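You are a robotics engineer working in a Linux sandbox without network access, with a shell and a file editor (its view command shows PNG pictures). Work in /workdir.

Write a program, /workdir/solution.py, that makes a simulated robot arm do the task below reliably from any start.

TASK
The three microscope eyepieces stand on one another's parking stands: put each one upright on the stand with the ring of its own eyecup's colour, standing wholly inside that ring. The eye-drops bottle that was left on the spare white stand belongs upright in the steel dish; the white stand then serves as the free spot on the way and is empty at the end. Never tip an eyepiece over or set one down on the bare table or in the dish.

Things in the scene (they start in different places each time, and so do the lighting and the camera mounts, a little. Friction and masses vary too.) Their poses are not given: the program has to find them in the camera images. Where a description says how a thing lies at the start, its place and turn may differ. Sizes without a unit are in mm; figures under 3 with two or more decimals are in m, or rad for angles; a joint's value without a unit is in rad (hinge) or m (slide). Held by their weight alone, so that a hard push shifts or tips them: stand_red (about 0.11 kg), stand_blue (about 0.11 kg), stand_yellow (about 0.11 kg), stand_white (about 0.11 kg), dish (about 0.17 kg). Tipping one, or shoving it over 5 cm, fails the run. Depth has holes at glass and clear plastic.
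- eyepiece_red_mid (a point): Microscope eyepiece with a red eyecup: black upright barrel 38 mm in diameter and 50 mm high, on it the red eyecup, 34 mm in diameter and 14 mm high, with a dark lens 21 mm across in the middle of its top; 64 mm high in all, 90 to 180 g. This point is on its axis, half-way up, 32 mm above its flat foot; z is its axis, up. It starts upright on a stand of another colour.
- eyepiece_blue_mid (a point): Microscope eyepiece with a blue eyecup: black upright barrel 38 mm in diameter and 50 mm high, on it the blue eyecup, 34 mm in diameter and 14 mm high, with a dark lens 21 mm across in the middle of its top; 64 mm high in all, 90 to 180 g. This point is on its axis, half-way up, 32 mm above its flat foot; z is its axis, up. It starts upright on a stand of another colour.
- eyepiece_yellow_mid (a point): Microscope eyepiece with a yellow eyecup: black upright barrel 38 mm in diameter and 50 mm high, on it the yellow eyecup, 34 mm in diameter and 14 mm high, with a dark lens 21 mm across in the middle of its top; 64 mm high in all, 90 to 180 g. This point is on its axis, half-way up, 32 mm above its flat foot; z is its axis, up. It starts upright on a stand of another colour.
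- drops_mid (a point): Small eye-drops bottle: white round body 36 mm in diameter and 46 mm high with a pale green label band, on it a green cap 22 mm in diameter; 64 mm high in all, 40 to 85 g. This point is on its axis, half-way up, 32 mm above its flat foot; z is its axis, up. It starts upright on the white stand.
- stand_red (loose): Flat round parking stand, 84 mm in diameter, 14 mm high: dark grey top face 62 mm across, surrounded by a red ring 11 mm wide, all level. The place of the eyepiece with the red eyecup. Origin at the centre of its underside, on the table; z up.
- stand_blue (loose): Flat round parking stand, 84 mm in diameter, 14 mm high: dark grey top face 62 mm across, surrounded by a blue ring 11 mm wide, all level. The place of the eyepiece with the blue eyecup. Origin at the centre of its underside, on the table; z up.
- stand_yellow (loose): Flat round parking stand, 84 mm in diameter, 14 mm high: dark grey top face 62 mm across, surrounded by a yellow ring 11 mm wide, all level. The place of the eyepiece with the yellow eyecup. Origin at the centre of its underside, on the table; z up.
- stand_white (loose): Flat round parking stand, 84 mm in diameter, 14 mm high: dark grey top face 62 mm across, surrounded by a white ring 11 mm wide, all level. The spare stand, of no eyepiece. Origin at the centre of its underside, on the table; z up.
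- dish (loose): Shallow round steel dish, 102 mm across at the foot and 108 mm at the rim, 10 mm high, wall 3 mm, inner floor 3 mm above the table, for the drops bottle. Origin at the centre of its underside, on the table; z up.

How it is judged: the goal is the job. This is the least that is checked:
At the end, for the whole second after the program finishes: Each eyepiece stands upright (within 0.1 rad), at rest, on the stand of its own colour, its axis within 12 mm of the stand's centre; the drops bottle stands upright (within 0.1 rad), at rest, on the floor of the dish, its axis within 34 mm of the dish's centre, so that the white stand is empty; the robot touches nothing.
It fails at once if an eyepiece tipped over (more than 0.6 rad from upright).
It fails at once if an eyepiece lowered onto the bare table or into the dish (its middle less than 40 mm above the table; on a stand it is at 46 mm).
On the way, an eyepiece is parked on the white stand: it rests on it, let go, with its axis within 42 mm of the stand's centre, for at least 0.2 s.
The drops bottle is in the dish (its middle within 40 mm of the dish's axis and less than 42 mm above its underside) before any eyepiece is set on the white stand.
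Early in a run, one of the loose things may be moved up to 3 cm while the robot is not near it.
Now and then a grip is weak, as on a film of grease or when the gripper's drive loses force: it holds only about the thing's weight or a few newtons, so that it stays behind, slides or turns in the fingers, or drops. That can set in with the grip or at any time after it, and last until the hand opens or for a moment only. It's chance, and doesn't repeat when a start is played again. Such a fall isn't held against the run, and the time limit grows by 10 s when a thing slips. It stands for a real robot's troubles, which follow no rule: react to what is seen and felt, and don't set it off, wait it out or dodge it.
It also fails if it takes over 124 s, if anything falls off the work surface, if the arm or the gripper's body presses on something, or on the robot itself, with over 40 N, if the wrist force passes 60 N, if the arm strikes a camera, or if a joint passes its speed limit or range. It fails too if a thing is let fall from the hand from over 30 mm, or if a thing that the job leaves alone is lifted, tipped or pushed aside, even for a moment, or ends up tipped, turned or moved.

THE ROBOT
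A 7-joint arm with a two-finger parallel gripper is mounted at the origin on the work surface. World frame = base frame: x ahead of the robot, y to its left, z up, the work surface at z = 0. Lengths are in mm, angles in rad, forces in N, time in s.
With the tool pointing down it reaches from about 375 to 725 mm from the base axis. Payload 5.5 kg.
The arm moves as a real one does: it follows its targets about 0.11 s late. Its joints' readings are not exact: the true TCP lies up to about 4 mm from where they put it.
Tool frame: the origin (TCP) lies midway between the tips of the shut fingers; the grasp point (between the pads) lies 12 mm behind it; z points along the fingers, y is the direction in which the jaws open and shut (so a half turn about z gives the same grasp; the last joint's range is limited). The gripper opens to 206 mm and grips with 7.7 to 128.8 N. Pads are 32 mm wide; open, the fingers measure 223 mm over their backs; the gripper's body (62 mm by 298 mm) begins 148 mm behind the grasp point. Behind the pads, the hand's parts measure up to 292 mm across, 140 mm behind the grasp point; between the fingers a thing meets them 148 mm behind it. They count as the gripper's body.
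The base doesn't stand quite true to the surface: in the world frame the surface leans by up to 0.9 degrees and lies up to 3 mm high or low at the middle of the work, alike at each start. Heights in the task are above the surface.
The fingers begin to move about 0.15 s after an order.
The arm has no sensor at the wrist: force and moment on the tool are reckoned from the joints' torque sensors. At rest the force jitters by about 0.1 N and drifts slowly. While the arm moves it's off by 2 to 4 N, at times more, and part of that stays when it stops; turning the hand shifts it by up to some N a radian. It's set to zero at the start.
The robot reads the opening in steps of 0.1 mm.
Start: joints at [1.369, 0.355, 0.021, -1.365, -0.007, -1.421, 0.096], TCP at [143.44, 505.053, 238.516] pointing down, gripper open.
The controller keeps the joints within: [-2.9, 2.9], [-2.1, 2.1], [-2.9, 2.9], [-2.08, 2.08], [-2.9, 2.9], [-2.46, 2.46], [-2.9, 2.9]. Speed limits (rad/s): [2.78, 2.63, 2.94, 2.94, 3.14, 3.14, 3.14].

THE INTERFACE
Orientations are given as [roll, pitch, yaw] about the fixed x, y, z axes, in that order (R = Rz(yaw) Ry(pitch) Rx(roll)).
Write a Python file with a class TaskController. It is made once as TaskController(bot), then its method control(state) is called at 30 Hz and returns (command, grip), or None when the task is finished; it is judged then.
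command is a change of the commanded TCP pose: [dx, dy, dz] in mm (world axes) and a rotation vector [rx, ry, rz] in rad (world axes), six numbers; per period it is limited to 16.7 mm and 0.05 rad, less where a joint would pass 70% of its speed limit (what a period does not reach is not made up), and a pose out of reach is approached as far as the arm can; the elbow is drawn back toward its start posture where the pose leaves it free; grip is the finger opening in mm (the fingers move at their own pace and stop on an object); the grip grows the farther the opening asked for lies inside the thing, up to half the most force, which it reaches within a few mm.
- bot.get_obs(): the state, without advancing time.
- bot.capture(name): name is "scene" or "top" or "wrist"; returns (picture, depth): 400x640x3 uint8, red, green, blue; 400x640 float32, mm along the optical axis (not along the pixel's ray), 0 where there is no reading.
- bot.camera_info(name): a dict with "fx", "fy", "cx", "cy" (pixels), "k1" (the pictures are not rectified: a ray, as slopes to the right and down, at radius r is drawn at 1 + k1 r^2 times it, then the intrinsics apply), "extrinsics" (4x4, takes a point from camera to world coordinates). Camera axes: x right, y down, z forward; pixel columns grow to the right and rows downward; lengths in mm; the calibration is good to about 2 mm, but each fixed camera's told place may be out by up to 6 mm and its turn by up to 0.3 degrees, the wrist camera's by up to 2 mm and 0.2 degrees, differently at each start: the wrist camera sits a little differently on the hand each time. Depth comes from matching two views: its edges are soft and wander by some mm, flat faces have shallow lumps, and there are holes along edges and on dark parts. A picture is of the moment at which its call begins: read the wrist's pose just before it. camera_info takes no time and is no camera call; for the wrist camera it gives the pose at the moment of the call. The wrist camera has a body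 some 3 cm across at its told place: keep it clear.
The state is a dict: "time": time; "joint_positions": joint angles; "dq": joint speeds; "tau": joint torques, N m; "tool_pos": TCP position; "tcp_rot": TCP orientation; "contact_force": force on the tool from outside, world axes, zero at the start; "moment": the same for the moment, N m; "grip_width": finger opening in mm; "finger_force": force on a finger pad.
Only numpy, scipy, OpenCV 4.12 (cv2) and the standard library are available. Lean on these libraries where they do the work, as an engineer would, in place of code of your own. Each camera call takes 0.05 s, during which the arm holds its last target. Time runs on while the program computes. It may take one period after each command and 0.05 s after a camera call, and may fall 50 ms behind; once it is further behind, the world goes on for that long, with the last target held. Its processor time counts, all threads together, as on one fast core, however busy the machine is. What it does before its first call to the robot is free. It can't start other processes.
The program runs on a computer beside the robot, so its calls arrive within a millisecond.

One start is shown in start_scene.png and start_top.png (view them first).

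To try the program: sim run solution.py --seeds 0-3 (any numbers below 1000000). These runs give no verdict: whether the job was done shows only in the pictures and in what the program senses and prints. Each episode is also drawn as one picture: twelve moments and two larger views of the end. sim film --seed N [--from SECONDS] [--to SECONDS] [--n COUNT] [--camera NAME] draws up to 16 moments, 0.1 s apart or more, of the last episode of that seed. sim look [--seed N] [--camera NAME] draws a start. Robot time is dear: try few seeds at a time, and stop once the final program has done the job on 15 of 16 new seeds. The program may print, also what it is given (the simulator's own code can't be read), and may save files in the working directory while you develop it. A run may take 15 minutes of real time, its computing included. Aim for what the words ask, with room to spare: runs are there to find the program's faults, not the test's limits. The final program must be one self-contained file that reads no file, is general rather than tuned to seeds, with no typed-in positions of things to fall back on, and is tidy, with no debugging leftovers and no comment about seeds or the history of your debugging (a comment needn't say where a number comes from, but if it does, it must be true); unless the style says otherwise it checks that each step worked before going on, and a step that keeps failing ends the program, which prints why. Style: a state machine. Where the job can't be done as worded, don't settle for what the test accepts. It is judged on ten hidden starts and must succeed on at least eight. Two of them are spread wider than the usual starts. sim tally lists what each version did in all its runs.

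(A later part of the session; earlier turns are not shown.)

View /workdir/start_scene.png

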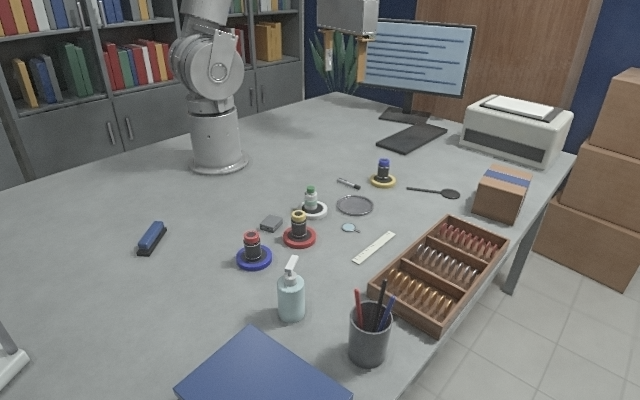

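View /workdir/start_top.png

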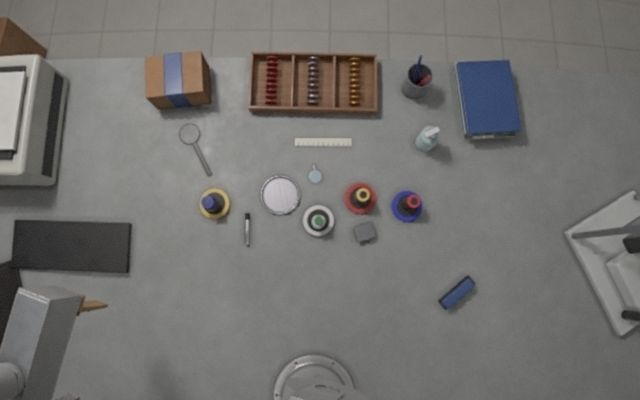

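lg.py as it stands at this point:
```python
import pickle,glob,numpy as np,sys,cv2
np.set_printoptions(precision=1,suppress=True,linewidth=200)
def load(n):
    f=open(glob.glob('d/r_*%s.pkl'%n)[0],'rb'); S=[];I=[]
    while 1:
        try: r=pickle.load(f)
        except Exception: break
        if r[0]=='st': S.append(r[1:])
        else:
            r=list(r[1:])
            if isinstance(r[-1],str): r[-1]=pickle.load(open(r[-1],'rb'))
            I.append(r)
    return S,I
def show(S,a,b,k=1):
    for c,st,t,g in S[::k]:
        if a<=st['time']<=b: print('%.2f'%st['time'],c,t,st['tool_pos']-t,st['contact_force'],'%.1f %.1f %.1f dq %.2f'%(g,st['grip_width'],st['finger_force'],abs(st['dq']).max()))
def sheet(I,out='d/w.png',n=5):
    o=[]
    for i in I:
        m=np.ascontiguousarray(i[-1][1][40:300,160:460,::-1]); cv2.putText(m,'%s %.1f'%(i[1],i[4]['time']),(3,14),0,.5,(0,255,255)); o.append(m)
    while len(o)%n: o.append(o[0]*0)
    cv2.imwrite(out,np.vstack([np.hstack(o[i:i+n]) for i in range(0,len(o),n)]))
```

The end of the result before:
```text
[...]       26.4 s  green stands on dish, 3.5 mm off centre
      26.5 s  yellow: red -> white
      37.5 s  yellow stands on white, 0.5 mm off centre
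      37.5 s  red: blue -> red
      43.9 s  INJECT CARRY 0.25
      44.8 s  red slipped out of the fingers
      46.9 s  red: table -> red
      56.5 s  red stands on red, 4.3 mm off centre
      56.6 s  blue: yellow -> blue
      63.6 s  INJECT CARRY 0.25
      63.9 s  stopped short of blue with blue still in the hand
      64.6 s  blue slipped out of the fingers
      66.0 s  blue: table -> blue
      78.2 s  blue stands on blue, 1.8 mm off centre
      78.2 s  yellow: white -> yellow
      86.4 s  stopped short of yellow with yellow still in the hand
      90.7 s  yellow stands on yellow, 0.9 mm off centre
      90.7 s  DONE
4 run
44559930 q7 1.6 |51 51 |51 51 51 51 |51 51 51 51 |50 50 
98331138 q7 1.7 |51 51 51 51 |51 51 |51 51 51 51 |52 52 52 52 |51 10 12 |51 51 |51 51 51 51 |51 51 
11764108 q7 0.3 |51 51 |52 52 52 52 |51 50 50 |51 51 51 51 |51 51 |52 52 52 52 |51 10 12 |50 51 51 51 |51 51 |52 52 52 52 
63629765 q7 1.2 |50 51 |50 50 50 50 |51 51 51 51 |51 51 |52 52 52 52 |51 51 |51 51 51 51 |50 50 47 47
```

```bash
cd /workdir; python3 - <<'E'
from lg import *
o=[]
for n in ('9930','1138'):
    S,I=load(n); W=[i for i in I if i[0]=='wrist'][-7:-2]; o+=W
S,I=load('4108'); show(S,61.7,65.2,2); o+=[i for i in I if i[0]=='wrist' and i[4]['time']>61][:5]
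S,I=load('1138'); show(S,48.6,49.6,2); show(S,74.9,76.2,2)
S,I=load('9765'); o+=[i for i in I if i[0]=='wrist' and i[4]['time']>44][:5]
sheet(o)
E
sim film --seed 22 --from 75.1 --to 76.7 --n 16 --camera wrist
```

View /workdir/d/w.png

```text
61.73 GRASP [ 555.7 -108.4   28.2] [-0.   0.4  0.1] [ 0.9 -0.7 -0. ] 31.0 45.2 0.0 dq 0.02
61.80 GRASP [ 555.7 -108.4   28.2] [0.1 0.4 0.3] [ 1.  -0.9  0.1] 31.0 39.9 0.1 dq 0.02
61.87 GRASP [ 555.7 -108.4   28.2] [0.2 0.4 0.4] [ 1.1 -0.8 -1. ] 31.0 37.1 64.4 dq 0.02
61.93 GRASP [ 555.7 -108.4   28.2] [0.1 0.4 0.3] [ 1.2 -0.7  0.2] 31.0 37.1 64.4 dq 0.02
62.10 LIFT [ 555.7 -108.4   29.1] [ 0.1  0.4 -0.5] [ 1.2 -0.9 -0.2] 31.0 37.8 7.2 dq 0.01
62.17 LIFT [ 555.7 -108.4   32.5] [ 0.1  0.4 -3.8] [ 0.9 -0.7 -0.7] 31.0 37.8 6.9 dq 0.01
62.23 LIFT [ 555.7 -108.4   39. ] [ 0.6  0.2 -9.6] [ 0.3 -0.8 -1.4] 31.0 37.8 6.9 dq 0.04
62.30 LIFT [ 555.7 -108.4   47.2] [  0.1   0.2 -15.6] [ 1.9 -1.1 -2.3] 31.0 37.8 6.9 dq 0.17
62.37 LIFT [ 555.7 -108.4   55.4] [ -3.    0.7 -18.6] [ 0.4 -1.2 -2.8] 31.0 37.8 6.9 dq 0.29
62.43 LIFT [ 555.7 -108.4   62. ] [ -3.4   0.8 -16.7] [ 0.3 -1.1 -1.9] 31.0 37.8 6.9 dq 0.29
62.50 LIFT [ 555.7 -108.4   65.4] [ -0.9   0.5 -10.1] [ 0.3 -1.3 -1.7] 31.0 37.7 6.9 dq 0.25
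62.57 LIFT [ 555.7 -108.4   66.2] [ 2.1  0.  -2.4] [ 1.7 -0.8  0.7] 31.0 36.3 0.1 dq 0.16
62.63 LIFT [ 557.  -108.4   66.4] [ 2.6 -0.1  2.2] [ 1.8 -0.5  0.5] 31.0 33.7 6.9 dq 0.07
62.70 LIFT [ 557.  -108.4   66.4] [ 2.3 -0.   3.1] [ 0.7 -1.1 -2. ] 31.0 33.6 6.9 dq 0.04
62.77 LOWER [ 557.2 -108.3   66.4] [1.4 0.1 3. ] [ 1.3 -1.2 -0.2] 31.0 33.6 6.9 dq 0.03
62.88 LOWER [ 558.1 -107.9   66.4] [ 0.5 -0.2  2.9] [ 1.3 -1.4 -0.2] 31.0 33.6 6.9 dq 0.01
62.95 LOWER [ 558.9 -107.5   66.4] [-0.6 -0.6  2.5] [ 1.6 -1.7  0.1] 31.0 33.7 6.9 dq 0.02
63.02 LOWER [ 559.2 -107.4   66.4] [-1.1 -0.4  1.8] [ 0.8 -1.7 -0. ] 31.0 33.7 6.9 dq 0.03
63.08 LOWER [ 559.2 -107.4   66.4] [-0.6  0.1  1.1] [ 0.4 -1.3  0.4] 31.0 33.7 6.9 dq 0.03
63.15 LOWER [ 559.2 -107.4   66.4] [0.1 0.6 0.7] [ 0.4 -1.5  0.6] 31.0 33.7 6.9 dq 0.02
63.27 SET_DOWN [ 559.2 -107.4   67.1] [ 0.4  0.6 -0.2] [ 0.  -1.3  0.3] 33.3 33.7 6.9 dq 0.01
63.33 SET_DOWN [ 559.2 -107.4   69.1] [ 0.4  0.5 -2.3] [ 0.7 -1.3  0.6] 33.3 33.7 6.9 dq 0.01
63.40 SET_DOWN [ 559.2 -107.4   71.1] [-0.5  0.4 -4.3] [ 0.3 -1.4 -0.7] 33.3 33.7 8.2 dq 0.05
63.47 SET_DOWN [ 559.2 -107.4   71.8] [-1.9  0.5 -4.7] [-0.  -1.3 -0.8] 33.3 33.6 11.8 dq 0.07
63.53 SET_DOWN [ 559.2 -107.4   71.8] [-2.1  0.6 -3.9] [-0.  -1.3 -1.2] 33.3 33.6 12.1 dq 0.04
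63.60 SET_DOWN [ 559.2 -107.4   71.8] [-1.2  0.5 -2.7] [ 0.2 -1.8 -1.2] 33.3 33.6 12.1 dq 0.03
63.67 SET_DOWN [ 559.2 -107.4   71.8] [-0.4  0.5 -1.6] [-0.3 -1.7 -1.6] 33.3 33.6 12.2 dq 0.03
63.73 SET_DOWN [ 559.2 -107.4   71.8] [ 0.1  0.4 -0.7] [-0.3 -1.9 -1.5] 33.3 33.6 12.2 dq 0.02
63.80 SET_DOWN [ 559.2 -107.4   71.5] [0.5 0.3 0.3] [-0.3 -1.7 -1.7] 33.3 33.6 12.2 dq 0.02
63.87 SET_DOWN [ 559.2 -107.4   71. ] [0.8 0.3 1.2] [-0.4 -1.6 -1.7] 33.3 33.6 12.2 dq 0.01
63.93 SET_DOWN [ 559.2 -107.4   70.5] [1.  0.3 1.9] [-0.3 -1.5 -1.7] 33.3 33.6 12.2 dq 0.01
64.00 SET_DOWN [ 559.2 -107.4   69.9] [1.1 0.3 2.4] [-0.4 -1.5 -1.8] 33.3 33.6 12.2 dq 0.01
64.07 SET_DOWN [ 559.2 -107.4   69.4] [1.1 0.3 2.8] [-0.3 -1.5 -1.3] 33.3 33.6 12.2 dq 0.01
64.13 SET_DOWN [ 559.2 -107.4   68.9] [0.3 0.4 2.9] [ 0.7 -1.6 -1.1] 33.3 33.6 12.2 dq 0.03
64.20 SET_DOWN [ 559.2 -107.4   68.3] [-0.4  0.5  2.7] [ 0.7 -1.5 -0.5] 33.3 33.6 12.2 dq 0.04
64.27 SET_DOWN [ 559.2 -107.4   67.8] [-0.4  0.5  2.6] [ 0.7 -1.4 -0.8] 33.3 33.6 12.2 dq 0.04
64.33 SET_DOWN [ 559.2 -107.4   67.3] [-0.2  0.5  2.6] [ 0.5 -1.3 -0.4] 33.3 33.6 12.2 dq 0.03
64.40 SET_DOWN [ 559.2 -107.4   66.7] [0.  0.4 2.7] [ 0.5 -1.  -0.2] 33.3 33.6 12.2 dq 0.03
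64.47 SET_DOWN [ 559.2 -107.4   66.2] [0.4 0.4 2.9] [ 0.8 -0.9  0.2] 33.3 33.6 12.2 dq 0.03
64.53 SET_DOWN [ 559.2 -107.4   65.7] [0.7 0.3 3.2] [ 0.8 -1.2  0.2] 33.3 33.6 12.2 dq 0.02
64.60 SET_DOWN [ 559.2 -107.4   65.1] [0.9 0.3 3.4] [ 0.6 -1.1  0.2] 33.3 33.6 12.2 dq 0.02
64.67 SET_DOWN [ 559.2 -107.4   64.6] [0.9 0.3 3.5] [ 0.7 -1.2  0.2] 33.3 33.6 12.2 dq 0.02
64.73 SET_DOWN [ 559.2 -107.4   64.1] [0.8 0.3 3.2] [ 0.6 -1.   0.7] 33.3 33.6 12.2 dq 0.02
64.80 REGRIP [ 560.  -107.1   66.8] [ 0.1 -0.1 -0.3] [ 0.   2.  24.5] 39.9 33.6 12.3 dq 0.01
64.87 REGRIP [ 560.  -107.1   66.8] [ 0.2 -0.  -0.4] [-1.5  1.4 26.7] 53.3 33.6 12.4 dq 0.02
64.93 REGRIP [ 560.  -107.1   66.8] [ 0.3 -0.  -0.4] [-2.8  0.8 25.5] 66.6 33.6 12.4 dq 0.01
65.00 REGRIP [ 560.  -107.1   66.8] [ 0.3  0.1 -0.5] [ 2.5 -1.5  3.7] 68.0 38.2 0.0 dq 0.01
65.07 REGRIP [ 560.  -107.1   66.8] [ 0.4  0.4 -0.6] [ 0.2 -1.   1.9] 68.0 49.3 0.0 dq 0.01
65.13 REGRIP [ 560.  -107.1   66.8] [ 0.5  0.4 -0.6] [ 0.6 -1.4  2.3] 68.0 61.5 0.0 dq 0.01
65.20 REGRIP [ 560.  -107.1   66.8] [ 0.1  0.3 -0.7] [ 1.  -1.2  1.9] 68.0 66.4 0.0 dq 0.02
48.72 LIFT [521.4 302.3  24.9] [ 0.6  0.7 -1.7] [-1.2  0.   0. ] 31.0 37.9 5.0 dq 0.01
48.78 LIFT [521.4 302.3  30. ] [ 0.7  0.9 -6.6] [-1.6  0.   0.1] 31.0 37.9 4.9 dq 0.01
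48.85 LIFT [521.4 302.3  37.6] [  0.5   1.  -13.6] [-0.4  1.2 -0.4] 31.0 37.9 4.9 dq 0.12
48.92 LIFT [521.4 302.3  46. ] [ -1.4  -0.3 -19.4] [-0.8  1.  -1.8] 31.0 37.9 4.9 dq 0.24
48.98 LIFT [521.4 302.3  53.6] [ -2.2  -0.9 -20.5] [-1.6  1.5 -2. ] 31.0 37.9 4.9 dq 0.28
49.05 LIFT [521.4 302.3  58.7] [ -1.1  -0.4 -15.9] [-0.8  0.8 -2.4] 31.0 37.9 4.9 dq 0.26
49.12 LIFT [521.4 302.3  60.6] [ 0.9  0.7 -7.6] [-0.5 -0.6 -1.1] 31.0 37.7 4.9 dq 0.21
49.18 LIFT [521.4 302.3  60.8] [ 2.6  1.9 -0.4] [-0.5  0.1  0.4] 31.0 35.5 0.1 dq 0.11
49.25 LIFT [521.4 302.3  60.8] [3.2 2.4 2.8] [-0.9  0.3 -0.6] 31.0 33.7 4.9 dq 0.03
49.32 LIFT [521.4 302.3  60.8] [2.5 2.  3. ] [-0.9  0.5 -1.8] 31.0 33.7 4.9 dq 0.02
49.43 LOWER [522.  303.2  60.8] [1.5 0.8 3.1] [-1.3  0.5 -2.1] 31.0 33.7 4.9 dq 0.01
49.50 LOWER [522.9 304.7  60.8] [ 0.3 -0.9  3.1] [-0.8  0.6 -1. ] 31.0 33.7 4.9 dq 0.01
49.57 LOWER [523.4 305.5  60.8] [-1.  -1.9  2.5] [-0.7 -0.2 -0.5] 31.0 33.7 4.9 dq 0.04
74.95 CARRY [462.2 107.7  63.7] [ 10.1 -18.3  -1. ] [ 0.2  0.  -0.4] 31.0 37.1 64.4 dq 0.32
75.02 CARRY [456.1 117.4  63.5] [  8.5 -19.7  -1.1] [ 1.1  0.1 -0.2] 31.0 37.1 64.4 dq 0.33
75.08 CARRY [450.9 127.6  63.4] [  6.5 -21.4  -1.1] [ 0.3 -0.1 -0.2] 31.0 37.1 64.4 dq 0.33
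75.15 CARRY [452.2 120.9  62.9] [-1.1 -5.7 -0.7] [-1.1  0.3 -0.2] 31.0 37.8 10.3 dq 0.33
75.22 CARRY [452.2 120.9  62.9] [-4.8  0.6 -0.7] [-2.8  3.  -1.2] 31.0 37.8 8.2 dq 0.11
75.28 CARRY [452.2 120.9  62.9] [-4.7  1.6 -0.7] [ 0.8 -1.2 -0.8] 31.0 37.9 2.8 dq 0.04
75.40 CARRY [452.2 120.9  63.8] [-3.9  1.8 -1.5] [-1.1  0.7  0.4] 31.0 38.1 0.0 dq 0.01
75.47 CARRY [451.7 122.4  65. ] [-2.5  0.2 -2.4] [-1.3  1.1  0.2] 31.0 38.2 0.0 dq 0.02
75.53 CARRY [450.4 126.5  65.1] [ 0.3 -4.  -1.8] [-1.4  0.8  0.2] 31.0 38.2 0.0 dq 0.04
75.60 CARRY [449.1 130.9  65.1] [ 3.2 -8.2 -0.9] [-1.2  0.1  0.4] 31.0 38.2 0.0 dq 0.03
75.67 CARRY [450.2 129.7  64.9] [ 2.5 -5.2 -0.3] [-1.   0.8  0.7] 31.0 34.1 0.6 dq 0.10
75.73 CARRY [450.2 129.7  64.9] [ 1.5 -1.5 -0.3] [-1.1  2.6 -1. ] 31.0 32.6 61.8 dq 0.11
75.80 CARRY [450.2 129.7  64.9] [ 0.8  0.8 -0.2] [-0.7  2.2 -1.9] 31.0 32.6 64.3 dq 0.05
75.92 STEADY [450.2 129.7  64.9] [0.9 0.5 0.4] [-0.2  1.3 -1.6] 31.0 32.6 64.3 dq 0.03
75.98 RELEASE [450.2 129.7  64.9] [ 1.1 -0.1  0.7] [-0.1  1.3 -1.5] 35.0 32.6 64.3 dq 0.03
76.10 RELEASE [450.2 129.7  64.9] [ 0.9 -0.   1. ] [-0.2  1.6 -1.8] 43.0 32.6 64.3 dq 0.02
76.17 RELEASE [450.2 129.7  64.9] [0.8 0.2 1.1] [-0.1  1.5 -1.8] 51.0 32.6 64.3 dq 0.02
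picture: /workdir/pics/part_3_22.png
```

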